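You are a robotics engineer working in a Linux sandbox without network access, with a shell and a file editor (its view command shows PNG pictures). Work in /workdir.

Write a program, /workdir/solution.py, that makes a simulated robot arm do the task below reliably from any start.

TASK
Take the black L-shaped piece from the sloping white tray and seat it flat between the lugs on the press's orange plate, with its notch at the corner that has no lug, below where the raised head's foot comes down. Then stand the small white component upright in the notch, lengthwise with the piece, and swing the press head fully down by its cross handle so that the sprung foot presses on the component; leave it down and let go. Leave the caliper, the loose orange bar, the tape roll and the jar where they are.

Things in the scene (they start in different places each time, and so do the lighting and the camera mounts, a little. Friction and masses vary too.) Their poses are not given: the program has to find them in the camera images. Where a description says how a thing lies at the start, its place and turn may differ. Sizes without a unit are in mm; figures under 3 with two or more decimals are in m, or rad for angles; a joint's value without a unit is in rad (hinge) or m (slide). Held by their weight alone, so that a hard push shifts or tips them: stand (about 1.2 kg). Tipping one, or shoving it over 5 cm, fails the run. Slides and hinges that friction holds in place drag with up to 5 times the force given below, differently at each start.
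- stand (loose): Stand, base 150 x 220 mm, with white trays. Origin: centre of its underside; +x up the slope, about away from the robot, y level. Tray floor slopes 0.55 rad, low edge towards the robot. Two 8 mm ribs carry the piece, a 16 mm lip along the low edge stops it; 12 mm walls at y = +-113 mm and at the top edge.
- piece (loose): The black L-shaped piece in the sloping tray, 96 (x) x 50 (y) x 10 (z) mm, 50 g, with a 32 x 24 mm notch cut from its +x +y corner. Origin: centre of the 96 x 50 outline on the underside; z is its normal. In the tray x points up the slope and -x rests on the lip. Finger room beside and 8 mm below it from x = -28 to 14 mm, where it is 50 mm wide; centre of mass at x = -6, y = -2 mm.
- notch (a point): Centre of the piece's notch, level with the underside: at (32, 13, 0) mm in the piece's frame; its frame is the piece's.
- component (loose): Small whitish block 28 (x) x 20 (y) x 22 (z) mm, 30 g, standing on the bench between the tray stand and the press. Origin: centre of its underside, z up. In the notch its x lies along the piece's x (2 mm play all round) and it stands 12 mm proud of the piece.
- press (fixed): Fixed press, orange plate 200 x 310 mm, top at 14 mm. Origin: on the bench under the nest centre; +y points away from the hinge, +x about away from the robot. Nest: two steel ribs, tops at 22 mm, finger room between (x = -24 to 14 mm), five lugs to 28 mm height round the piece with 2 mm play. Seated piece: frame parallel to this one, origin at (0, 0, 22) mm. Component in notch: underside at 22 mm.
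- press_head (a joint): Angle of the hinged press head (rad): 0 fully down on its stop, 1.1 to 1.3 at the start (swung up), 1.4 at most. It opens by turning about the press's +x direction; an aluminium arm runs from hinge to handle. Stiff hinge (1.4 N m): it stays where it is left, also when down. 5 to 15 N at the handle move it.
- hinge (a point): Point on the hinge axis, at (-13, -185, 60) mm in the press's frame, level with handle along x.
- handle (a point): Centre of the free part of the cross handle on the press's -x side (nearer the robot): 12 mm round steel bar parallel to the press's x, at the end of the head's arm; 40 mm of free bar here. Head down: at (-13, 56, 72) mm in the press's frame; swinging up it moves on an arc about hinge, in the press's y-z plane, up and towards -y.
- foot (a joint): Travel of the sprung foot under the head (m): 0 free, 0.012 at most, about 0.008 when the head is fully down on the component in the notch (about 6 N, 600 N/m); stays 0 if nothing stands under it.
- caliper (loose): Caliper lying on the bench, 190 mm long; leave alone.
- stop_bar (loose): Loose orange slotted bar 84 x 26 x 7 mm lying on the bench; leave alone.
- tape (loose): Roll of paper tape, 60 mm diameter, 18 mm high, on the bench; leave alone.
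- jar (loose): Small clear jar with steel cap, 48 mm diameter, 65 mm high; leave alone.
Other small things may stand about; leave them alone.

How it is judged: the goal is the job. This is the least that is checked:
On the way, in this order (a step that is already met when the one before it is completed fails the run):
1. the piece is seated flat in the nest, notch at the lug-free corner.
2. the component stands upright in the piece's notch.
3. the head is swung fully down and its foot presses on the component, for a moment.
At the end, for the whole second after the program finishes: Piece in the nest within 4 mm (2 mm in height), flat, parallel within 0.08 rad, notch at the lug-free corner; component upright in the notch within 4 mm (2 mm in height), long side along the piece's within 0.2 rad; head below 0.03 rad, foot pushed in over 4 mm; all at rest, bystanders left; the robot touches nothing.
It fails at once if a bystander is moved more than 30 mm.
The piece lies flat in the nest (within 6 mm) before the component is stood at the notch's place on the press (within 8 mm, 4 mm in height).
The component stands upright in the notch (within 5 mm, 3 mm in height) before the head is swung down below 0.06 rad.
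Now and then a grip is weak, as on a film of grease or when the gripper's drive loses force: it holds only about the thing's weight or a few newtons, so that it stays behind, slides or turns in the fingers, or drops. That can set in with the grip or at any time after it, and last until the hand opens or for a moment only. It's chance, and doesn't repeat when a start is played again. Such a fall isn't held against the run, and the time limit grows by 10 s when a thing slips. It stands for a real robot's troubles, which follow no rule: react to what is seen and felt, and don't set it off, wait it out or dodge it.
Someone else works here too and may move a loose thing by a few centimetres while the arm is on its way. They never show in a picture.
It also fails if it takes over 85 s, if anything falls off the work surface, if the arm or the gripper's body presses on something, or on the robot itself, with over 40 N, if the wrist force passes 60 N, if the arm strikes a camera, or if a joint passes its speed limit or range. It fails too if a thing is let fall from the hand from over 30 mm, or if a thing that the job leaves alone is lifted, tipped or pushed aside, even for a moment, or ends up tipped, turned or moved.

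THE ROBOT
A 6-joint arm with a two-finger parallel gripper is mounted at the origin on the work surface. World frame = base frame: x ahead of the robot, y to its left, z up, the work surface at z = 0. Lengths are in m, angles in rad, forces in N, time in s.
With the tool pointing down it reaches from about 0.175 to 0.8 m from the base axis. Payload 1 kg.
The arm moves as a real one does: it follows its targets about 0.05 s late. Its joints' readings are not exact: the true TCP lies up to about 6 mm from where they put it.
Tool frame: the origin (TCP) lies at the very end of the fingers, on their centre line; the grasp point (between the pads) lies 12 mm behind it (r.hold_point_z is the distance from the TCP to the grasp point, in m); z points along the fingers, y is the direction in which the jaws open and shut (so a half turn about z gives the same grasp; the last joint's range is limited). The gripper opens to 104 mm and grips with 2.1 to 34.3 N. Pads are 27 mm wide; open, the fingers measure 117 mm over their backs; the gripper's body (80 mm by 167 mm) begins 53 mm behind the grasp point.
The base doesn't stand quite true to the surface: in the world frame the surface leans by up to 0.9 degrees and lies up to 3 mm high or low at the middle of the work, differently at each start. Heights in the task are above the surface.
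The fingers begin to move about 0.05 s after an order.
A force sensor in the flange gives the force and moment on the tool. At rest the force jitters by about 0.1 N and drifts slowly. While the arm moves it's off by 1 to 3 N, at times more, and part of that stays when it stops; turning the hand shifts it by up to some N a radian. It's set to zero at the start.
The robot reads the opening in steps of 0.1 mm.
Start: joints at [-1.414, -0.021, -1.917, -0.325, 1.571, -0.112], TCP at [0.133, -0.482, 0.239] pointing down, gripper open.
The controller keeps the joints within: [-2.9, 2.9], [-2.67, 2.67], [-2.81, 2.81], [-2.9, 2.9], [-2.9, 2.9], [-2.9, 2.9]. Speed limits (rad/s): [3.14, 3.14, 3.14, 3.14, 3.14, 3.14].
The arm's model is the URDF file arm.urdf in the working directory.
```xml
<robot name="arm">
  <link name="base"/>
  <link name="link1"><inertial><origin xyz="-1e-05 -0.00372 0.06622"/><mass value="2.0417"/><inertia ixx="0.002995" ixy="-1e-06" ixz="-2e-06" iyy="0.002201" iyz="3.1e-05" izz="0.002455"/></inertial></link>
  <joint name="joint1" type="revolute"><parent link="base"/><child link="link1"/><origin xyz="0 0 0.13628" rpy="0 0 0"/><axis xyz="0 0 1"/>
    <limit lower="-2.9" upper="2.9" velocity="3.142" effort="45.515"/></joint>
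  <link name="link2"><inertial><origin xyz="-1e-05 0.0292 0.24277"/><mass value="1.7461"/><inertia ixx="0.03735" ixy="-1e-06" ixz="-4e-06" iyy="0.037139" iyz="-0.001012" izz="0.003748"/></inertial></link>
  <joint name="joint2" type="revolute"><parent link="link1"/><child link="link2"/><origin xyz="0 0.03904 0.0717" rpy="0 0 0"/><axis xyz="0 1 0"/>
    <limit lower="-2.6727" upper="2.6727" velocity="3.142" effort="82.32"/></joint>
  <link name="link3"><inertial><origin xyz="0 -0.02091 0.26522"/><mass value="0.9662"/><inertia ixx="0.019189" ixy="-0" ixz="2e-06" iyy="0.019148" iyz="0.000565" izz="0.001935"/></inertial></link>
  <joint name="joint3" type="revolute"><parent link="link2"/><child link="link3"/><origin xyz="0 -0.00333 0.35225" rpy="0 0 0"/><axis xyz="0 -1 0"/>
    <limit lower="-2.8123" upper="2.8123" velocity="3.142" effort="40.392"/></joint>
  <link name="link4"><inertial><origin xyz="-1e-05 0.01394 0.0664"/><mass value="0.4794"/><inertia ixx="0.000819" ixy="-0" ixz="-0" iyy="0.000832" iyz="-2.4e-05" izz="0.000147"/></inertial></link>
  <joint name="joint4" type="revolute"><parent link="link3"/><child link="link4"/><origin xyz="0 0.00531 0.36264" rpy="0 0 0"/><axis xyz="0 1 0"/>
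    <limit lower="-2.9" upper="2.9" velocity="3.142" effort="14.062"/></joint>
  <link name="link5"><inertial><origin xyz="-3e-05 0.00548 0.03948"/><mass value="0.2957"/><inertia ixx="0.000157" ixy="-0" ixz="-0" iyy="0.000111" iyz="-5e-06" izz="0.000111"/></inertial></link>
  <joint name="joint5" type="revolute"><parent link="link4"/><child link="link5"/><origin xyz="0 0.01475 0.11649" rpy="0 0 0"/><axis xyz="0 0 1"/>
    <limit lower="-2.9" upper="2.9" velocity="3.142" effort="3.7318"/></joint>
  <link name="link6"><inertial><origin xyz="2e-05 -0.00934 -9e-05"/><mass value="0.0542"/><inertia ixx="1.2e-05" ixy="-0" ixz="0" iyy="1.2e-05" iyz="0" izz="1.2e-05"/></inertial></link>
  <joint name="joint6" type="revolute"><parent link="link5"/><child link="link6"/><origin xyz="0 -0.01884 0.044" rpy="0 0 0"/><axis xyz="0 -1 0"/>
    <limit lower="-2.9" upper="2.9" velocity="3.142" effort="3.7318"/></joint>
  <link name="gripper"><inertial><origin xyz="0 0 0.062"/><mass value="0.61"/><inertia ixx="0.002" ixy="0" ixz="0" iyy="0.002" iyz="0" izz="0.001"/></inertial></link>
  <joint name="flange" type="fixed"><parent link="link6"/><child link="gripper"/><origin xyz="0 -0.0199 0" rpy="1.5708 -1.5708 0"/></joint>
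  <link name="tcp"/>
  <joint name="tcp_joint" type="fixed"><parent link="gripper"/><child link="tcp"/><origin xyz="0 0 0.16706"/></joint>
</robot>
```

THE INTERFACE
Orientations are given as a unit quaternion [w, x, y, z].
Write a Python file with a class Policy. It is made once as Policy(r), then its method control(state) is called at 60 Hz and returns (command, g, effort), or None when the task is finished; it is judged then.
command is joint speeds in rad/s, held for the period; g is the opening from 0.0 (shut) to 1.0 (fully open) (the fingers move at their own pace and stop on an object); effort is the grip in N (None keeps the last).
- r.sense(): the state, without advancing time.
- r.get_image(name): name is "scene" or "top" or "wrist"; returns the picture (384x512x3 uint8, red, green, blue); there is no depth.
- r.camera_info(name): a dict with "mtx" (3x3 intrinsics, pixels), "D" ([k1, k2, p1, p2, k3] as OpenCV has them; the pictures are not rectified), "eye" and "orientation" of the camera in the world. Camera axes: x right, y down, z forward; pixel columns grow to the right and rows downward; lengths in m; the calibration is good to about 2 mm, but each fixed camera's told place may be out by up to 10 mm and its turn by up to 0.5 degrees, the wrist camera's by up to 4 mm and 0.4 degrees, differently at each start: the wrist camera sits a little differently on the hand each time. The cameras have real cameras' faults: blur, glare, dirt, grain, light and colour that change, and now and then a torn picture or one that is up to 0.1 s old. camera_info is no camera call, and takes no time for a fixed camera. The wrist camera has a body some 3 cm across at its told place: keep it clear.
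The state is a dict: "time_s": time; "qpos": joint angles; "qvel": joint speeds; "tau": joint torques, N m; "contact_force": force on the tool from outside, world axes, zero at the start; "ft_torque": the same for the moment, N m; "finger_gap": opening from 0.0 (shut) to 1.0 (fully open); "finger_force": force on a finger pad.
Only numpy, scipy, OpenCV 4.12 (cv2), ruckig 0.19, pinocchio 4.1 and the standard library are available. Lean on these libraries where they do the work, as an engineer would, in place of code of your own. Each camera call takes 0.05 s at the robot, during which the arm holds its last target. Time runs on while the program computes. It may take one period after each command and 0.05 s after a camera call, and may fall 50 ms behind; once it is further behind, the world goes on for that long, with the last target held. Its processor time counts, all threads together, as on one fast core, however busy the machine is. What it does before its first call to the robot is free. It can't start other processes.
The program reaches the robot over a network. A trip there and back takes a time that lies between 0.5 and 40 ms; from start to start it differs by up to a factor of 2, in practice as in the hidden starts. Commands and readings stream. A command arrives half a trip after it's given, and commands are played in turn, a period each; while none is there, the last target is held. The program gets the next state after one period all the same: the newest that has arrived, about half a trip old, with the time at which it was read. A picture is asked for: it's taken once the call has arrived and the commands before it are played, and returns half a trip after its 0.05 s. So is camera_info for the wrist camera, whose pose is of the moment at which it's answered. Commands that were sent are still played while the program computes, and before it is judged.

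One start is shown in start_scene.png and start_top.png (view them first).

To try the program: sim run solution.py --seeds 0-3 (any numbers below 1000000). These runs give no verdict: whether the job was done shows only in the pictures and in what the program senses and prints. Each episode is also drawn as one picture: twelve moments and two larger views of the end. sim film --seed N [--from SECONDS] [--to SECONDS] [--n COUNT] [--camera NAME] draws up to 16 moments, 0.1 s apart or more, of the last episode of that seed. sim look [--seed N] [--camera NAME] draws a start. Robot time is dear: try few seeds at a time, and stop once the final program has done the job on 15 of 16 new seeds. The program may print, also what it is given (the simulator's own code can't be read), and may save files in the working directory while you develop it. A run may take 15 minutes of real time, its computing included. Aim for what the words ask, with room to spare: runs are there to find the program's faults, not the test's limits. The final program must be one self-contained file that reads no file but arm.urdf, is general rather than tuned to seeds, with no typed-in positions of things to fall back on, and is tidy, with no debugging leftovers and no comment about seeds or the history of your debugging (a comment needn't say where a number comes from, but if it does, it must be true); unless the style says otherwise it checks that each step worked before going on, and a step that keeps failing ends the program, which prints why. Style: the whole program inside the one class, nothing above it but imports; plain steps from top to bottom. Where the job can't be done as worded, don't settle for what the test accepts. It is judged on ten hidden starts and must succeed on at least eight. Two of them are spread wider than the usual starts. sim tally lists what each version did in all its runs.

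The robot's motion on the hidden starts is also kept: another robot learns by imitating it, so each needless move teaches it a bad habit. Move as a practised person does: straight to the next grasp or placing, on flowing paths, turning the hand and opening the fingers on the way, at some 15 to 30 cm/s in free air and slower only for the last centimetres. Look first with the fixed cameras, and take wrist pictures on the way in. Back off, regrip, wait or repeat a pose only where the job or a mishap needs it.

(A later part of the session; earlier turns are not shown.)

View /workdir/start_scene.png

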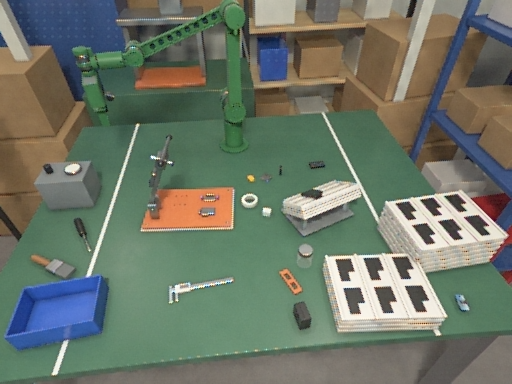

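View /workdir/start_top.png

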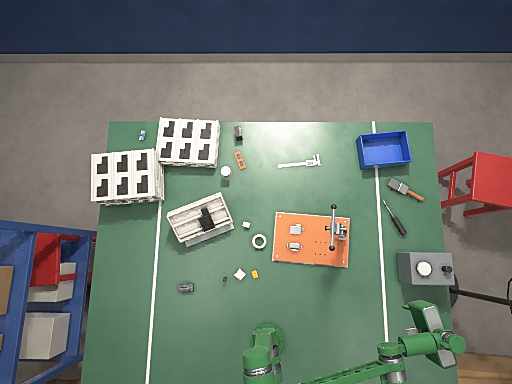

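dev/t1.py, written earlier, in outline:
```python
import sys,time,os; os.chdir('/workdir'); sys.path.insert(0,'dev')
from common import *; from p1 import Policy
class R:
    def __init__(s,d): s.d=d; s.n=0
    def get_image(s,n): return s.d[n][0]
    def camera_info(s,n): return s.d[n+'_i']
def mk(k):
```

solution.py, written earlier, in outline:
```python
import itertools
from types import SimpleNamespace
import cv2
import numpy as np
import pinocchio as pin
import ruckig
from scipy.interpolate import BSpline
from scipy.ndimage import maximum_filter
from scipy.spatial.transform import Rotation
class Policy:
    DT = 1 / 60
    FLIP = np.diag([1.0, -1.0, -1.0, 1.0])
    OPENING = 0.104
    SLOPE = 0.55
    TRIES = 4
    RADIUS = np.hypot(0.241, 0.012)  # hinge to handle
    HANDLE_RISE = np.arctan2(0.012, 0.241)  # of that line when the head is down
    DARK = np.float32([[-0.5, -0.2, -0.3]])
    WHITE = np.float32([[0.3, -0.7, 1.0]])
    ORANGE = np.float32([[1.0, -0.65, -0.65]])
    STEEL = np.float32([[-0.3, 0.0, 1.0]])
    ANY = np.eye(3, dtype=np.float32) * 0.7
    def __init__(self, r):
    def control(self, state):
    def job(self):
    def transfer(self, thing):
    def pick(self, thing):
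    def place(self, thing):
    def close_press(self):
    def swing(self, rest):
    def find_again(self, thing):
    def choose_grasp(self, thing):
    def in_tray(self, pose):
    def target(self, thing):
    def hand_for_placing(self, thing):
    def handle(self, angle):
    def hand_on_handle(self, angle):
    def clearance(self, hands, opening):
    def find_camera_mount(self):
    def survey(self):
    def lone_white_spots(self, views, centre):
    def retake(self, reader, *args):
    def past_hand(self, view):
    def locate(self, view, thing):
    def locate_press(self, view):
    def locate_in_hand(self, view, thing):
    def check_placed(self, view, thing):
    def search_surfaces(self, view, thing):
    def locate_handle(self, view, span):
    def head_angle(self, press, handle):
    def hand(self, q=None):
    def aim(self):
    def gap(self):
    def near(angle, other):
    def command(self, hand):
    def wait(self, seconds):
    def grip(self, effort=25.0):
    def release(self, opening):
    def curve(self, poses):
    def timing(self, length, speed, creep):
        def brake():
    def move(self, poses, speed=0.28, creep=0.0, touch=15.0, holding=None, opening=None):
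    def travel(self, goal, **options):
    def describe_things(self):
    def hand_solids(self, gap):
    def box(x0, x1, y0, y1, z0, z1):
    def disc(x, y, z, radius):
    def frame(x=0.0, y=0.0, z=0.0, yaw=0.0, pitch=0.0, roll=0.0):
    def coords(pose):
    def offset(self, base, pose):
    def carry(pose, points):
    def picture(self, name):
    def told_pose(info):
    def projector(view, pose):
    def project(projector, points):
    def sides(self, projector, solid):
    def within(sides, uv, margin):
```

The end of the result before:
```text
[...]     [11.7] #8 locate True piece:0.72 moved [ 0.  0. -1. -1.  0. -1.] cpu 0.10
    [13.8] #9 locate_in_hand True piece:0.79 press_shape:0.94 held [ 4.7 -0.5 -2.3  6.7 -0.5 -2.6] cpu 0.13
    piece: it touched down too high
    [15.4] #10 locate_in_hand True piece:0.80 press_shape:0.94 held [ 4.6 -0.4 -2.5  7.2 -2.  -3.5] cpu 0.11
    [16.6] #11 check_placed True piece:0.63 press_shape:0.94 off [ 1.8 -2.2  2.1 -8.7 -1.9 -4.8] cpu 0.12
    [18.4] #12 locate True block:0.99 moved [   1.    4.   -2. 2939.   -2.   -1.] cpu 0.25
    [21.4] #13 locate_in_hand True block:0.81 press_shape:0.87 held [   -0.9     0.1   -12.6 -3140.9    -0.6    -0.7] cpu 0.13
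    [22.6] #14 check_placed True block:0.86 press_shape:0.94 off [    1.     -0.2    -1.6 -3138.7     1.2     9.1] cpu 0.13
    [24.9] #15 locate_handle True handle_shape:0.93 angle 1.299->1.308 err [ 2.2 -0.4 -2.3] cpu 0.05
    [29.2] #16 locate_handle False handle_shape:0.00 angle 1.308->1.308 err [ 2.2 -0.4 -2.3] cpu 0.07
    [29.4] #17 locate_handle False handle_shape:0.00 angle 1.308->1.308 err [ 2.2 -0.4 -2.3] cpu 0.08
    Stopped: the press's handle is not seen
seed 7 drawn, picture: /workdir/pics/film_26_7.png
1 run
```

```bash
cd /workdir; cat > dev/v.py <<'E'
import sys; sys.path.insert(0,'/workdir')
from t1 import *
import solution
def view(p,d,k,cam=None):
    p.r.d={d['pics'][k][0]:[d['pics'][k][1]]}; v=p.picture(d['pics'][k][0]); v.k=k
    f=[f for f in d['fits'] if f['k']==k]
    if f: v.pose=f[0]['cam']; v.hand=f[0]['hand']; p.state=dict(finger_gap=f[0]['gap']/.104)
    return v
def opened(seed):
    d=load(f'r{seed}'); p=solution.Policy(R({})); p.lens=d['lens']
    for k in ('mount','press','stand','tape','jar','angle','seat'): setattr(p,k,d[k])
    return p,d
def sheet(seed,ks=None,f=2,crop=(slice(None),slice(None))):
    p,d=opened(seed); out=[]
    for k in ks or range(3,len(d['pics'])):
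        best={}
        for x in d['fits']:
            if x['k']==k and 'name' in x and (x['name'] not in best or x['q']>best[x['name']]['q']): best[x['name']]=x
        im=draw(p,view(p,d,k),[(x['shape'],x['pose']) for x in best.values()],f,.7)[crop].copy()
        cv2.putText(im,f"s{seed} #{k} "+' '.join(f"{n[:6]} {x['q']:.2f}" for n,x in best.items()),(5,18),0,.6,(255,255,0),2); out.append(im)
    return out
def trace(seed,name='b',t0=0,t1=99):
    L=load(f'r{seed}')['log']; L=L[(L[:,0]>t0)&(L[:,0]<t1)]; t=L[:,0]
    pc=np.array([fk(q)[:3,3] for q in L[:,1:7]]); pm=np.array([fk(q)[:3,3] for q in L[:,7:13]])
    plot(name,t,[('pos',pm),('speed',np.linalg.norm(np.gradient(pm,t,axis=0),axis=1)),('err mm',np.clip((pm-pc)*1000,-3,3)),('F',L[:,13:16]),('gap mm, finger force',L[:,16:18]*[104,1]),('tau5 tau6',L[:,22:24]),('q',L[:,7:13])])
if __name__=='__main__':
    s=int(sys.argv[1]); ks=[int(a) for a in sys.argv[2:]]
    save('a',grid(sheet(s,ks),2) if ks else grid(sheet(s,None,1),4)); trace(s)
E
python dev/v.py 7 3 4 5 11 14 16
```

View /workdir/dev/a.png

View /workdir/dev/b.png

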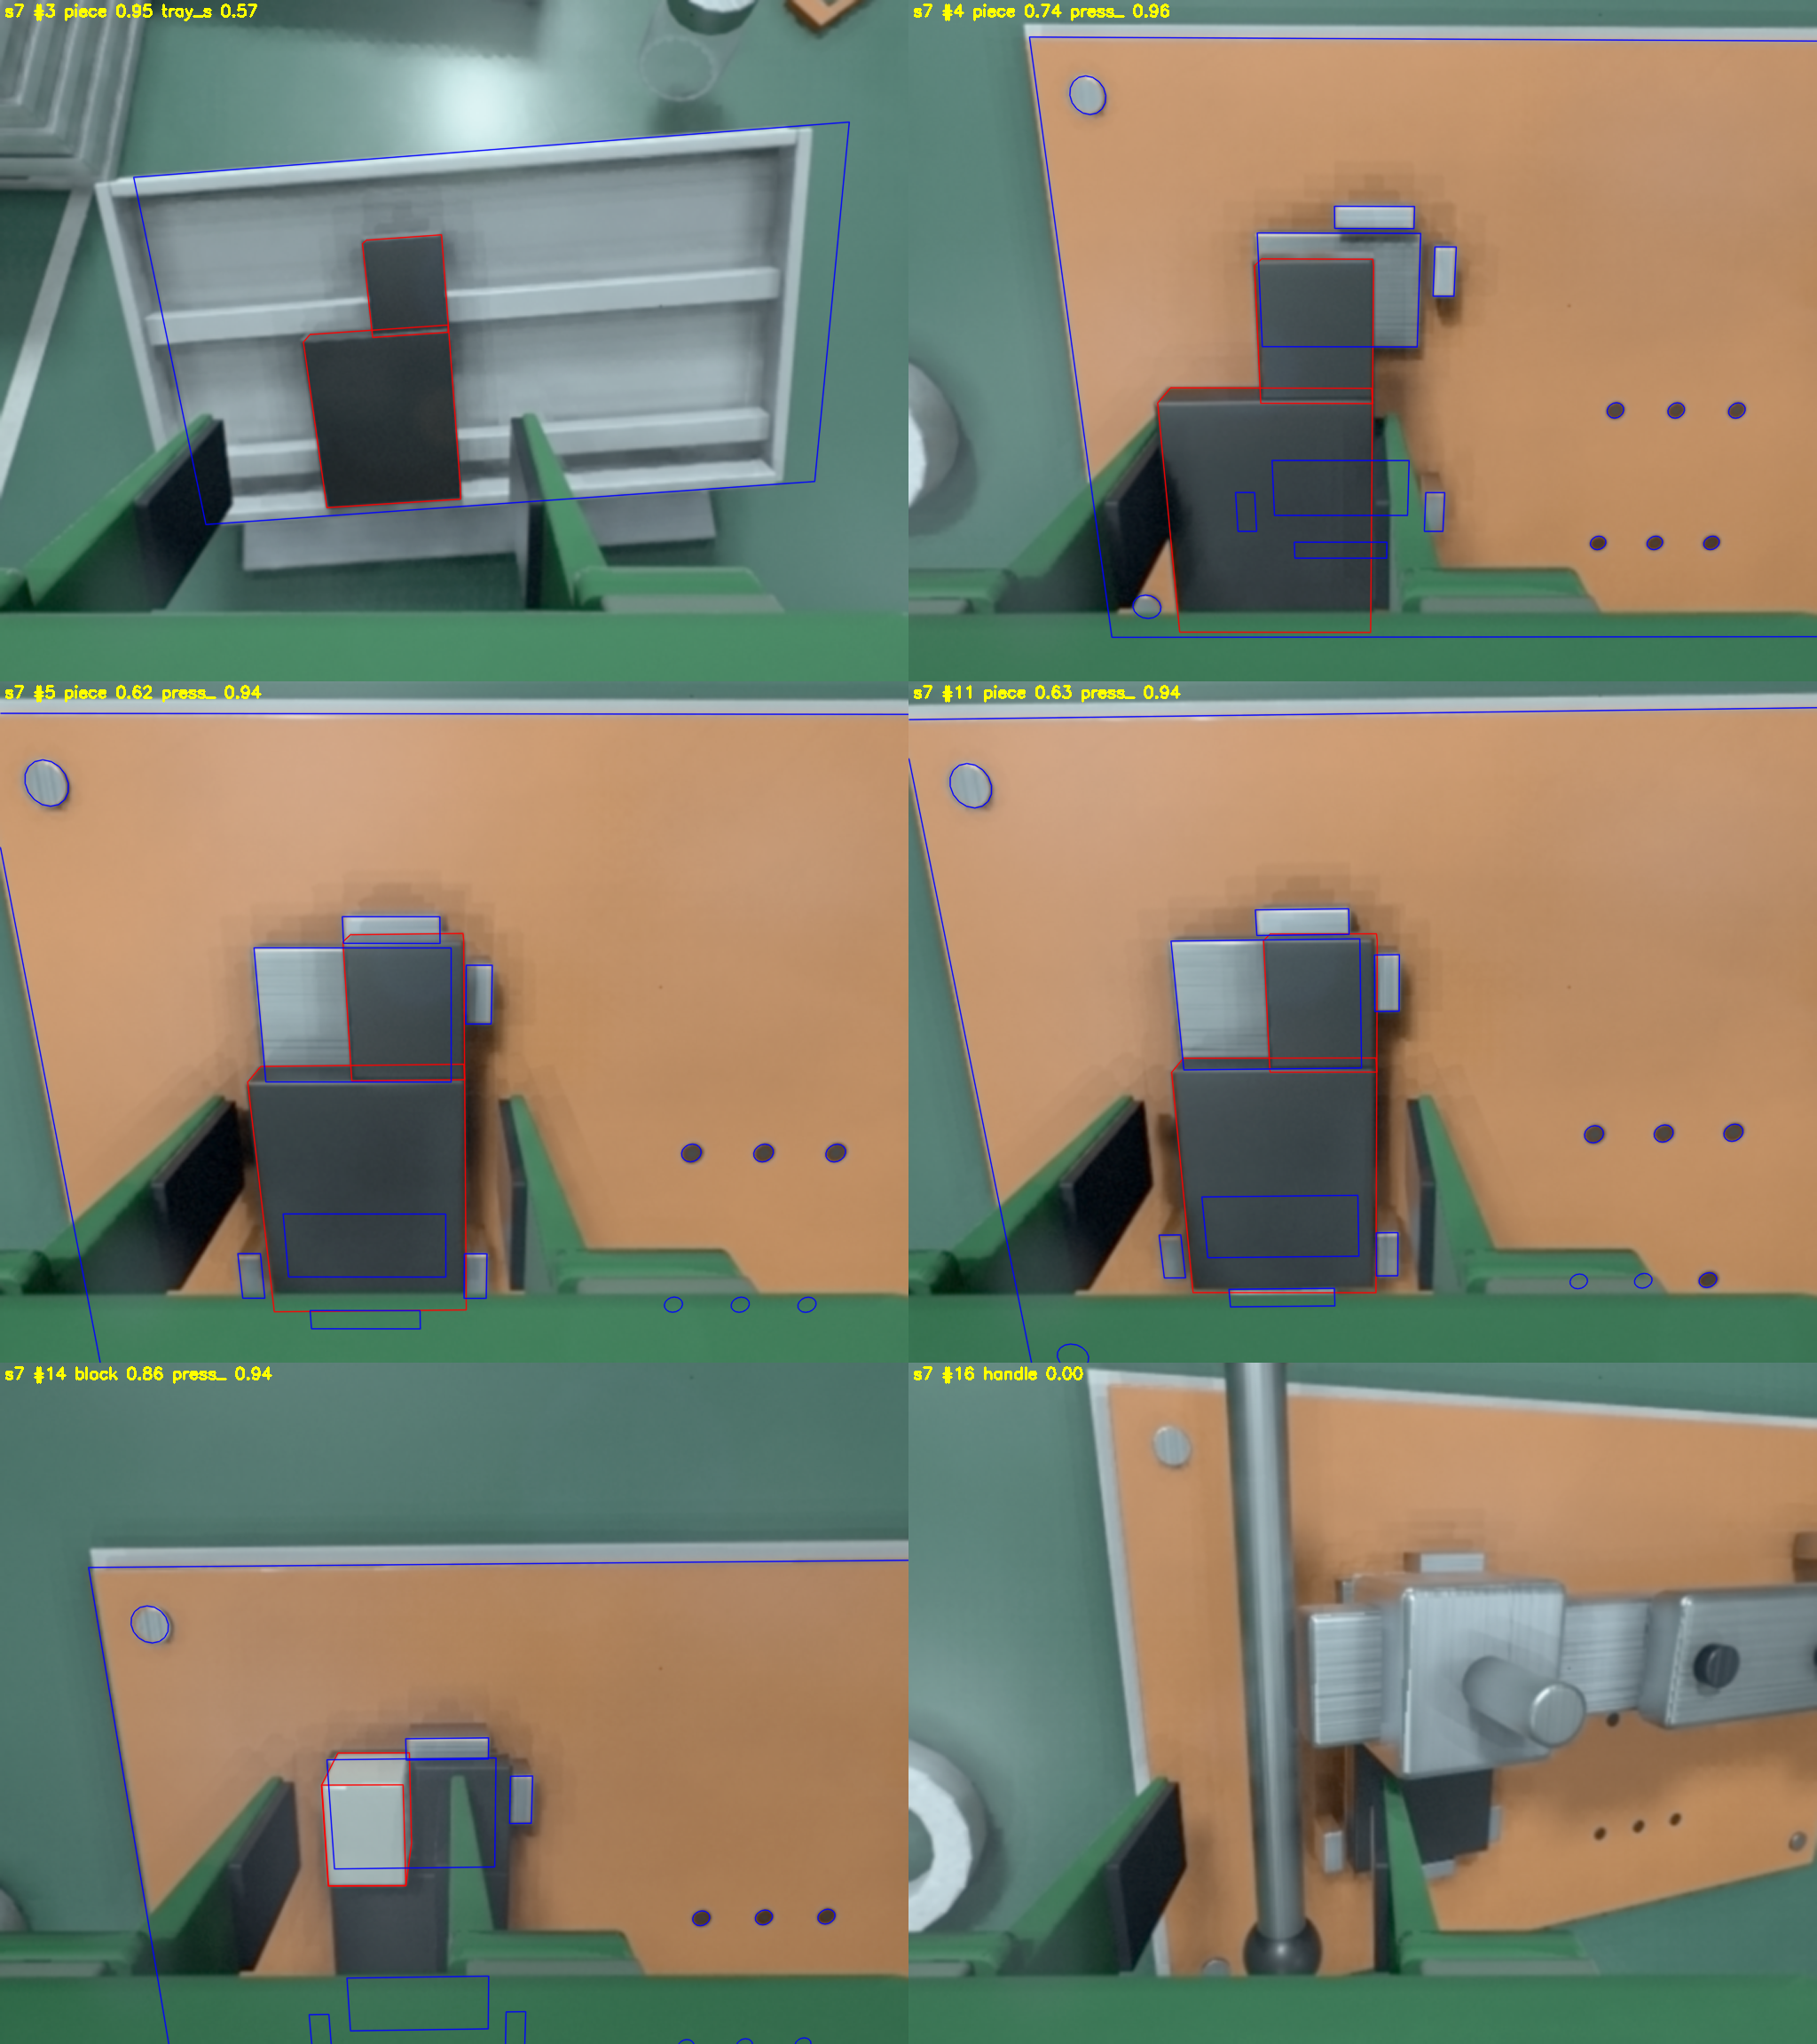

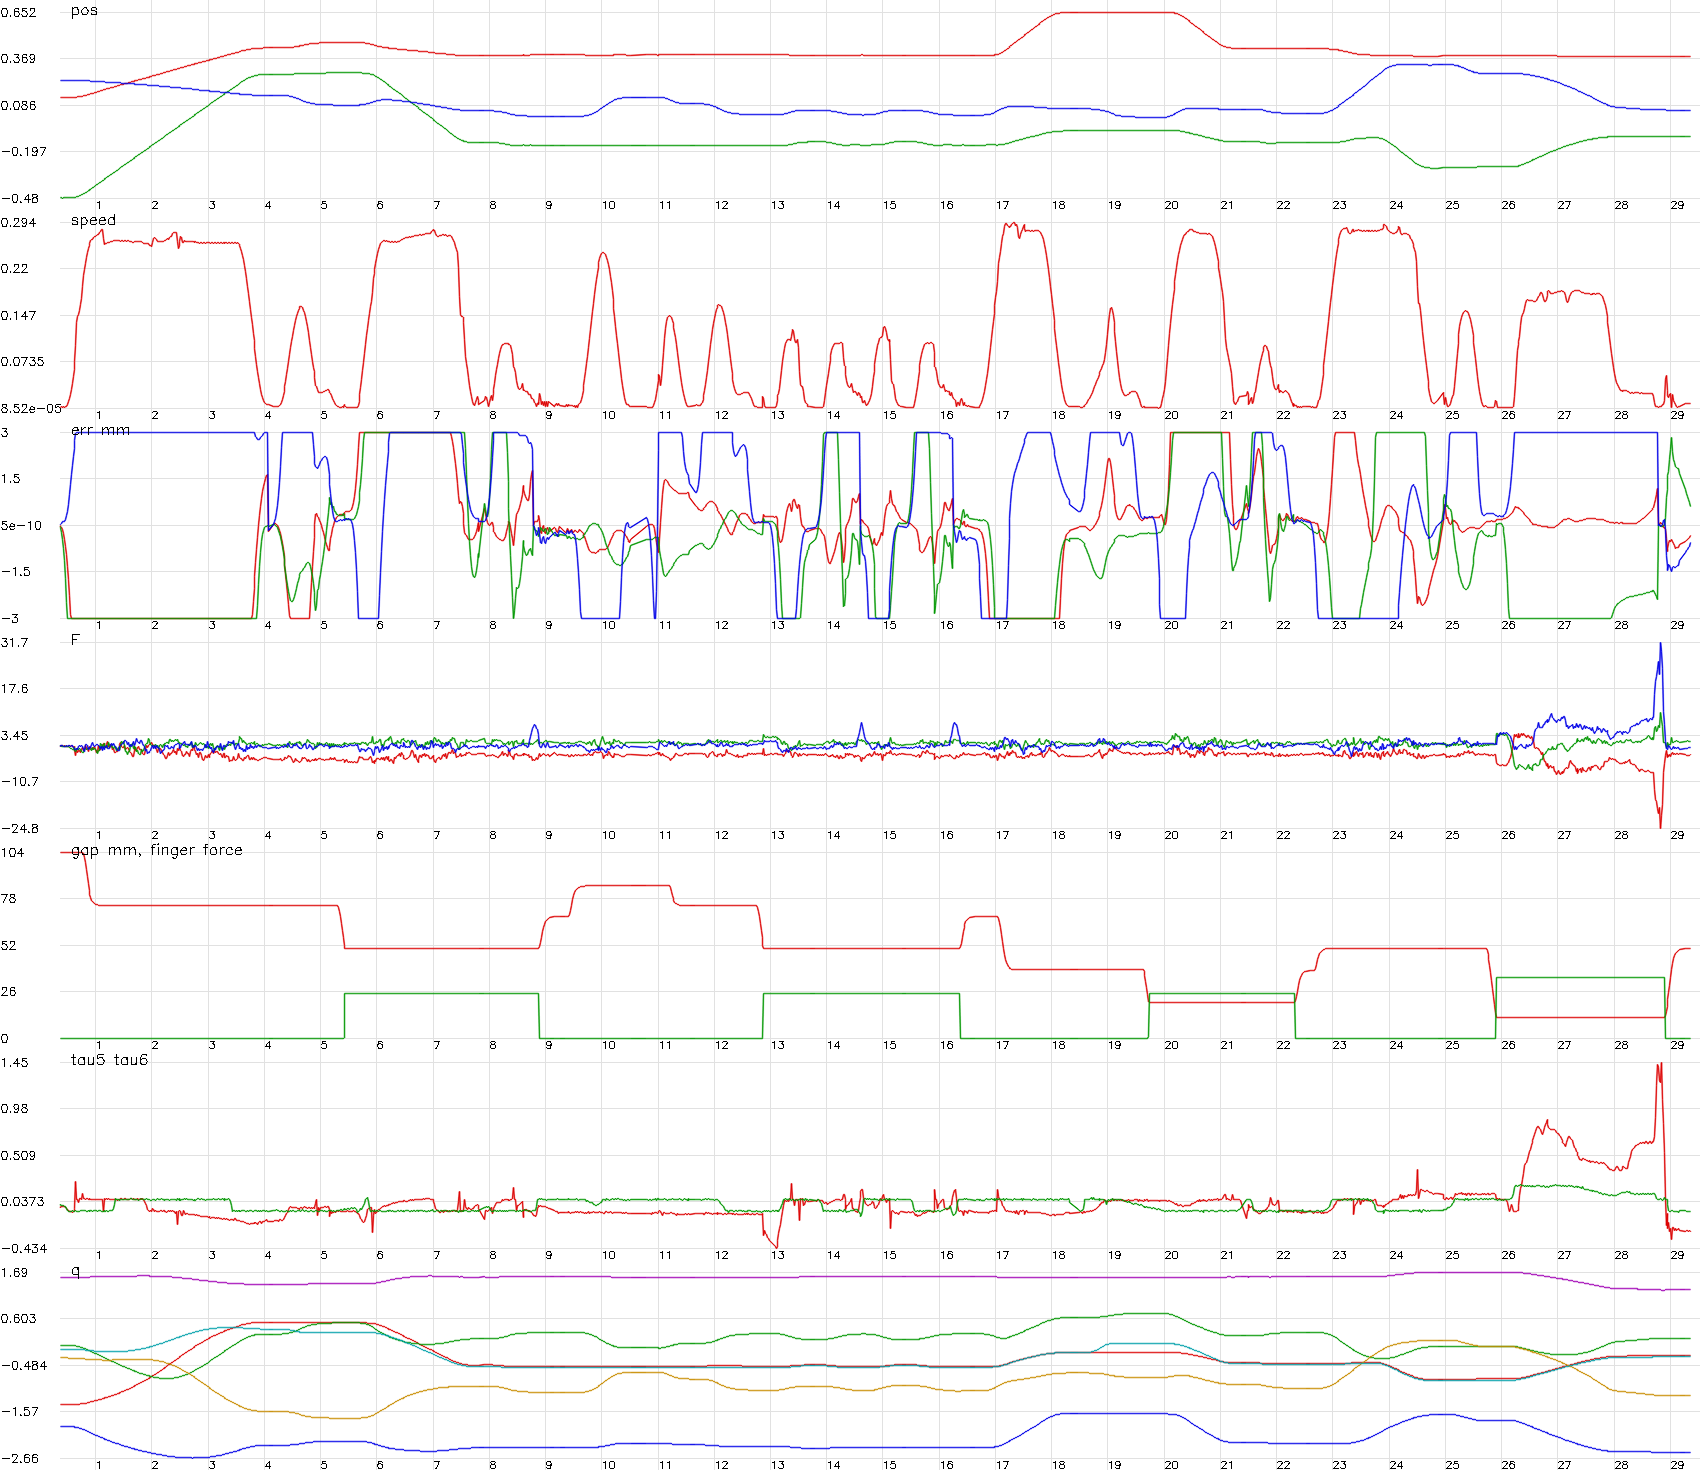

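```bash
cd /workdir; cat > dev/a1.py <<'E'
from v import *
s=int(sys.argv[1]); p,d=opened(s); L=d['log']; P0=None
for f in d['fits']:
    if f.get('name')=='press_shape':
        P0=f['pose'] if P0 is None else P0
        print(f['k'],'press',(p.offset(P0,f['pose'])*1000).round(1),'hand',(p.offset(f['pose'],f['hand'])*1000).round(1))
    elif f.get('reader') in('locate_in_hand','check_placed'): print(f['k'],f['name'],'in hand',(p.offset(f['hand'],f['pose'])*1000).round(1))
print(p.coords(P0))
t0,t1=map(float,sys.argv[2:4]); L=L[(L[:,0]>t0)&(L[:,0]<t1)]
C=np.array([p.offset(P0,p.hand(q)) for q in L[:,1:7]])*1000; Mq=np.array([p.offset(P0,p.hand(q)) for q in L[:,7:13]])*1000
plot('b',L[:,0],[('x',np.c_[C[:,0],Mq[:,0]].clip(-10,0)),('y',np.c_[C[:,1],Mq[:,1]].clip(-5,22)),('z',np.c_[C[:,2],Mq[:,2]].clip(0,55)),('qerr',(L[:,7:13]-L[:,1:7]).clip(-.01,.01)),('F',L[:,13:16])],H=280)
E
python dev/a1.py 7 7 9.4
```

View /workdir/dev/b.png

```text
4 piece in hand [ 5.   0.5  4.4 -4.5  0.7  0.1]
4 press [-0.  0.  0.  0.  0.  0.] hand [-6.9 15.5 52.8  5.1  6.6 -4.4]
5 piece in hand [ 6.5  0.1  5.4 10.1 -8.1 -0.4]
5 press [-0.5 -0.  -0.2 -1.  -0.8 -3. ] hand [-2.8 -2.  19.6  2.4 -4.8  0.6]
6 piece in hand [ 6.6  0.2  5.3 11.5 -8.4 -0.9]
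6 press [-0.2 -0.2  0.1 -0.7 -2.8 -4.4] hand [-3.  -2.1 19.4  1.3 -3.3  1.6]
9 piece in hand [ 4.7 -0.5 -2.3  6.7 -0.5 -2.6]
9 press [-0.3 -0.4  0.  -0.   1.8  0. ] hand [-5.6 17.8 55.4 -3.6 -5.4 -4. ]
10 piece in hand [ 4.6 -0.4 -2.5  7.2 -2.  -3.5]
10 press [-0.3 -0.5  0.   0.1  0.2 -1.5] hand [-4.5 18.6 56.2 -6.9  2.   4.8]
11 piece in hand [ 5.4 -0.9 -2.7  1.8 -4.2 -5.8]
11 press [-0.3 -0.2 -0.1 -0.8 -2.2 -4.1] hand [ -3.7  -1.3  26.8 -10.5   2.3   1. ]
13 block in hand [   -0.9     0.1   -12.6 -3140.9    -0.6    -0.7]
13 press [ 0.4 -0.1  0.3  2.4 -2.9 -3.6] hand [38.4 19.1 60.5 -9.5 -0.9 -0.3]
14 block in hand [   -0.4     0.2   -13.4 -3140.8    -2.      0.1]
14 press [ 0.1  0.3  1.2 -0.7 -1.   4.3] hand [35.6 10.7 33.9 -6.6 -3.2 -8.9]
[ 0.394  -0.1558 -0.0021  0.0252 -0.0091  0.0048]
```

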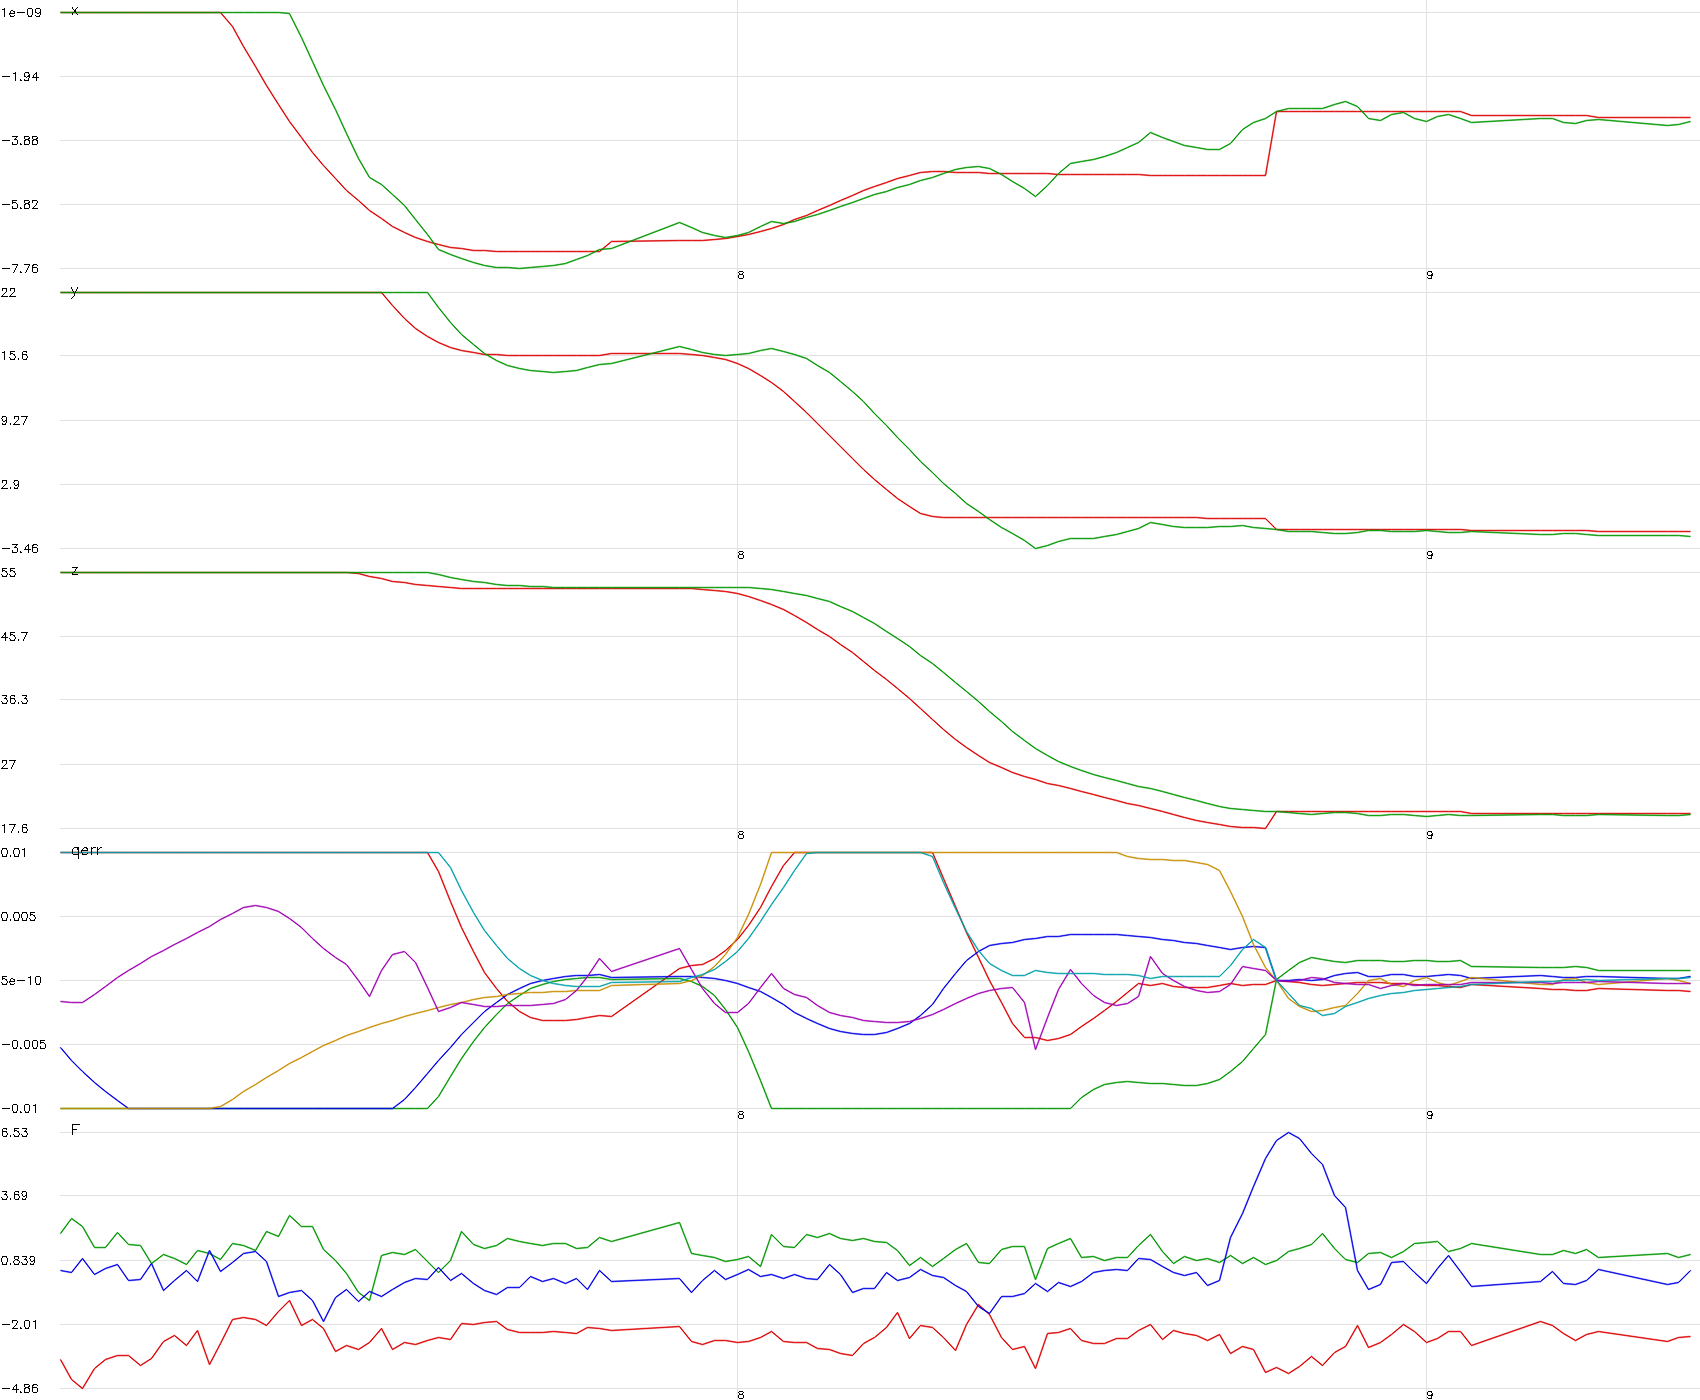

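```bash
cd /workdir; cat > dev/a2.py <<'E'
from v import *
p,d=opened(7); ims=[]
for k in (5,7,8,11,13,14):
    v=view(p,d,k); h=p.past_hand(v); p.press=d['press']
    g=p.press@p.frame(z=.022)
    hh=p.hiding(h,g,p.piece.shape[0][1]); p.locate_press(hh)
    for sp in ([.003,.003,.005,.05,.05,.05],[.003,.003,.005,.001,.001,.05]):
        T,q=p.fit([h],p.piece.shape,p.press@p.frame(z=.022),sp); print(k,(p.offset(p.press,T)*1000).round(1),round(q,2))
    im=draw(p,v,[(p.piece.shape,p.press@p.frame(z=.022))],5,.55); u=p.project(p.projector(v,p.press),np.array([0.01,0,.03]))*5
    ims.append(cv2.getRectSubPix(im,(800,1100),tuple(map(float,u))))
save('a',grid([ims[0],ims[2],ims[3]],3))
L=d['log']
for t0,t1 in((8.5,8.9),(14.3,14.7),(16,16.4),(22,22.4)):
    print([(round(p.offset(d['press'],p.hand(l[7:13]))[2]*1000,1),round(l[15],1)) for l in L[(L[:,0]>t0)&(L[:,0]<t1)][::2]].__repr__().replace('np.float64',''))
E
python dev/a2.py
```

View /workdir/dev/a.png

```text
5 [  1.3  -1.9  25.6   9.8 -46.7   7.4] 0.52
5 [ 0.6 -1.8 24.9 13.7 -0.1 -0. ] 0.46
7 [  3.3  -1.8  26.4   3.9  25.9 -32.3] 0.66
7 [ 1.6 -1.4 23.7  5.3 -0.  -0. ] 0.6
8 [  1.9  -1.7  25.5   2.  -58.7  -6.1] 0.68
8 [ 1.1 -1.4 22.1  3.1 -0.1 -0. ] 0.66
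11 [  1.7  -2.   23.  -11.4 -13.  -23.4] 0.64
11 [ 1.4 -1.7 22.  -8.4 -0.  -0. ] 0.65
13 [ -0.2  -1.4  22.5 -10.6  11.7   7. ] 0.7
13 [  0.   -1.4  22.5 -10.7   0.    0. ] 0.7
14 [  0.7  -2.   22.5  10.8 -35.6 -42.8] 0.56
14 [-0.1 -2.  22.8 21.7 -0.  -0. ] 0.5
[((24.3), (0.3)), ((23.4), (0.4)), ((22.6), (0.9)), ((21.7), (0.5)), ((20.9), (0.1)), ((20.0), (-0.3)), ((19.3), (1.9)), ((19.1), (4.1)), ((18.8), (6.2)), ((18.6), (6.3)), ((18.5), (5.1)), ((18.7), (3.2))]
[((35.0), (-0.7)), ((33.2), (-0.4)), ((31.8), (-0.6)), ((30.7), (0.0)), ((29.8), (-0.4)), ((28.9), (-0.1)), ((28.1), (0.0)), ((27.4), (2.0)), ((27.1), (4.3)), ((26.7), (5.9)), ((26.1), (6.1)), ((26.4), (3.1))]
[((31.6), (0.3)), ((30.6), (0.7)), ((29.7), (0.3)), ((28.9), (0.2)), ((28.0), (0.2)), ((27.2), (0.5)), ((26.5), (2.5)), ((26.2), (5.2)), ((25.8), (7.1)), ((25.5), (6.5)), ((25.7), (3.7)), ((25.8), (0.9))]
[((39.6), (0.4)), ((38.9), (0.8)), ((38.1), (0.4)), ((37.3), (0.4)), ((36.5), (-0.1)), ((35.6), (-0.1)), ((34.8), (0.4)), ((34.2), (0.4)), ((33.8), (-0.0)), ((33.8), (0.5)), ((33.8), (0.6)), ((33.9), (0.9))]
```

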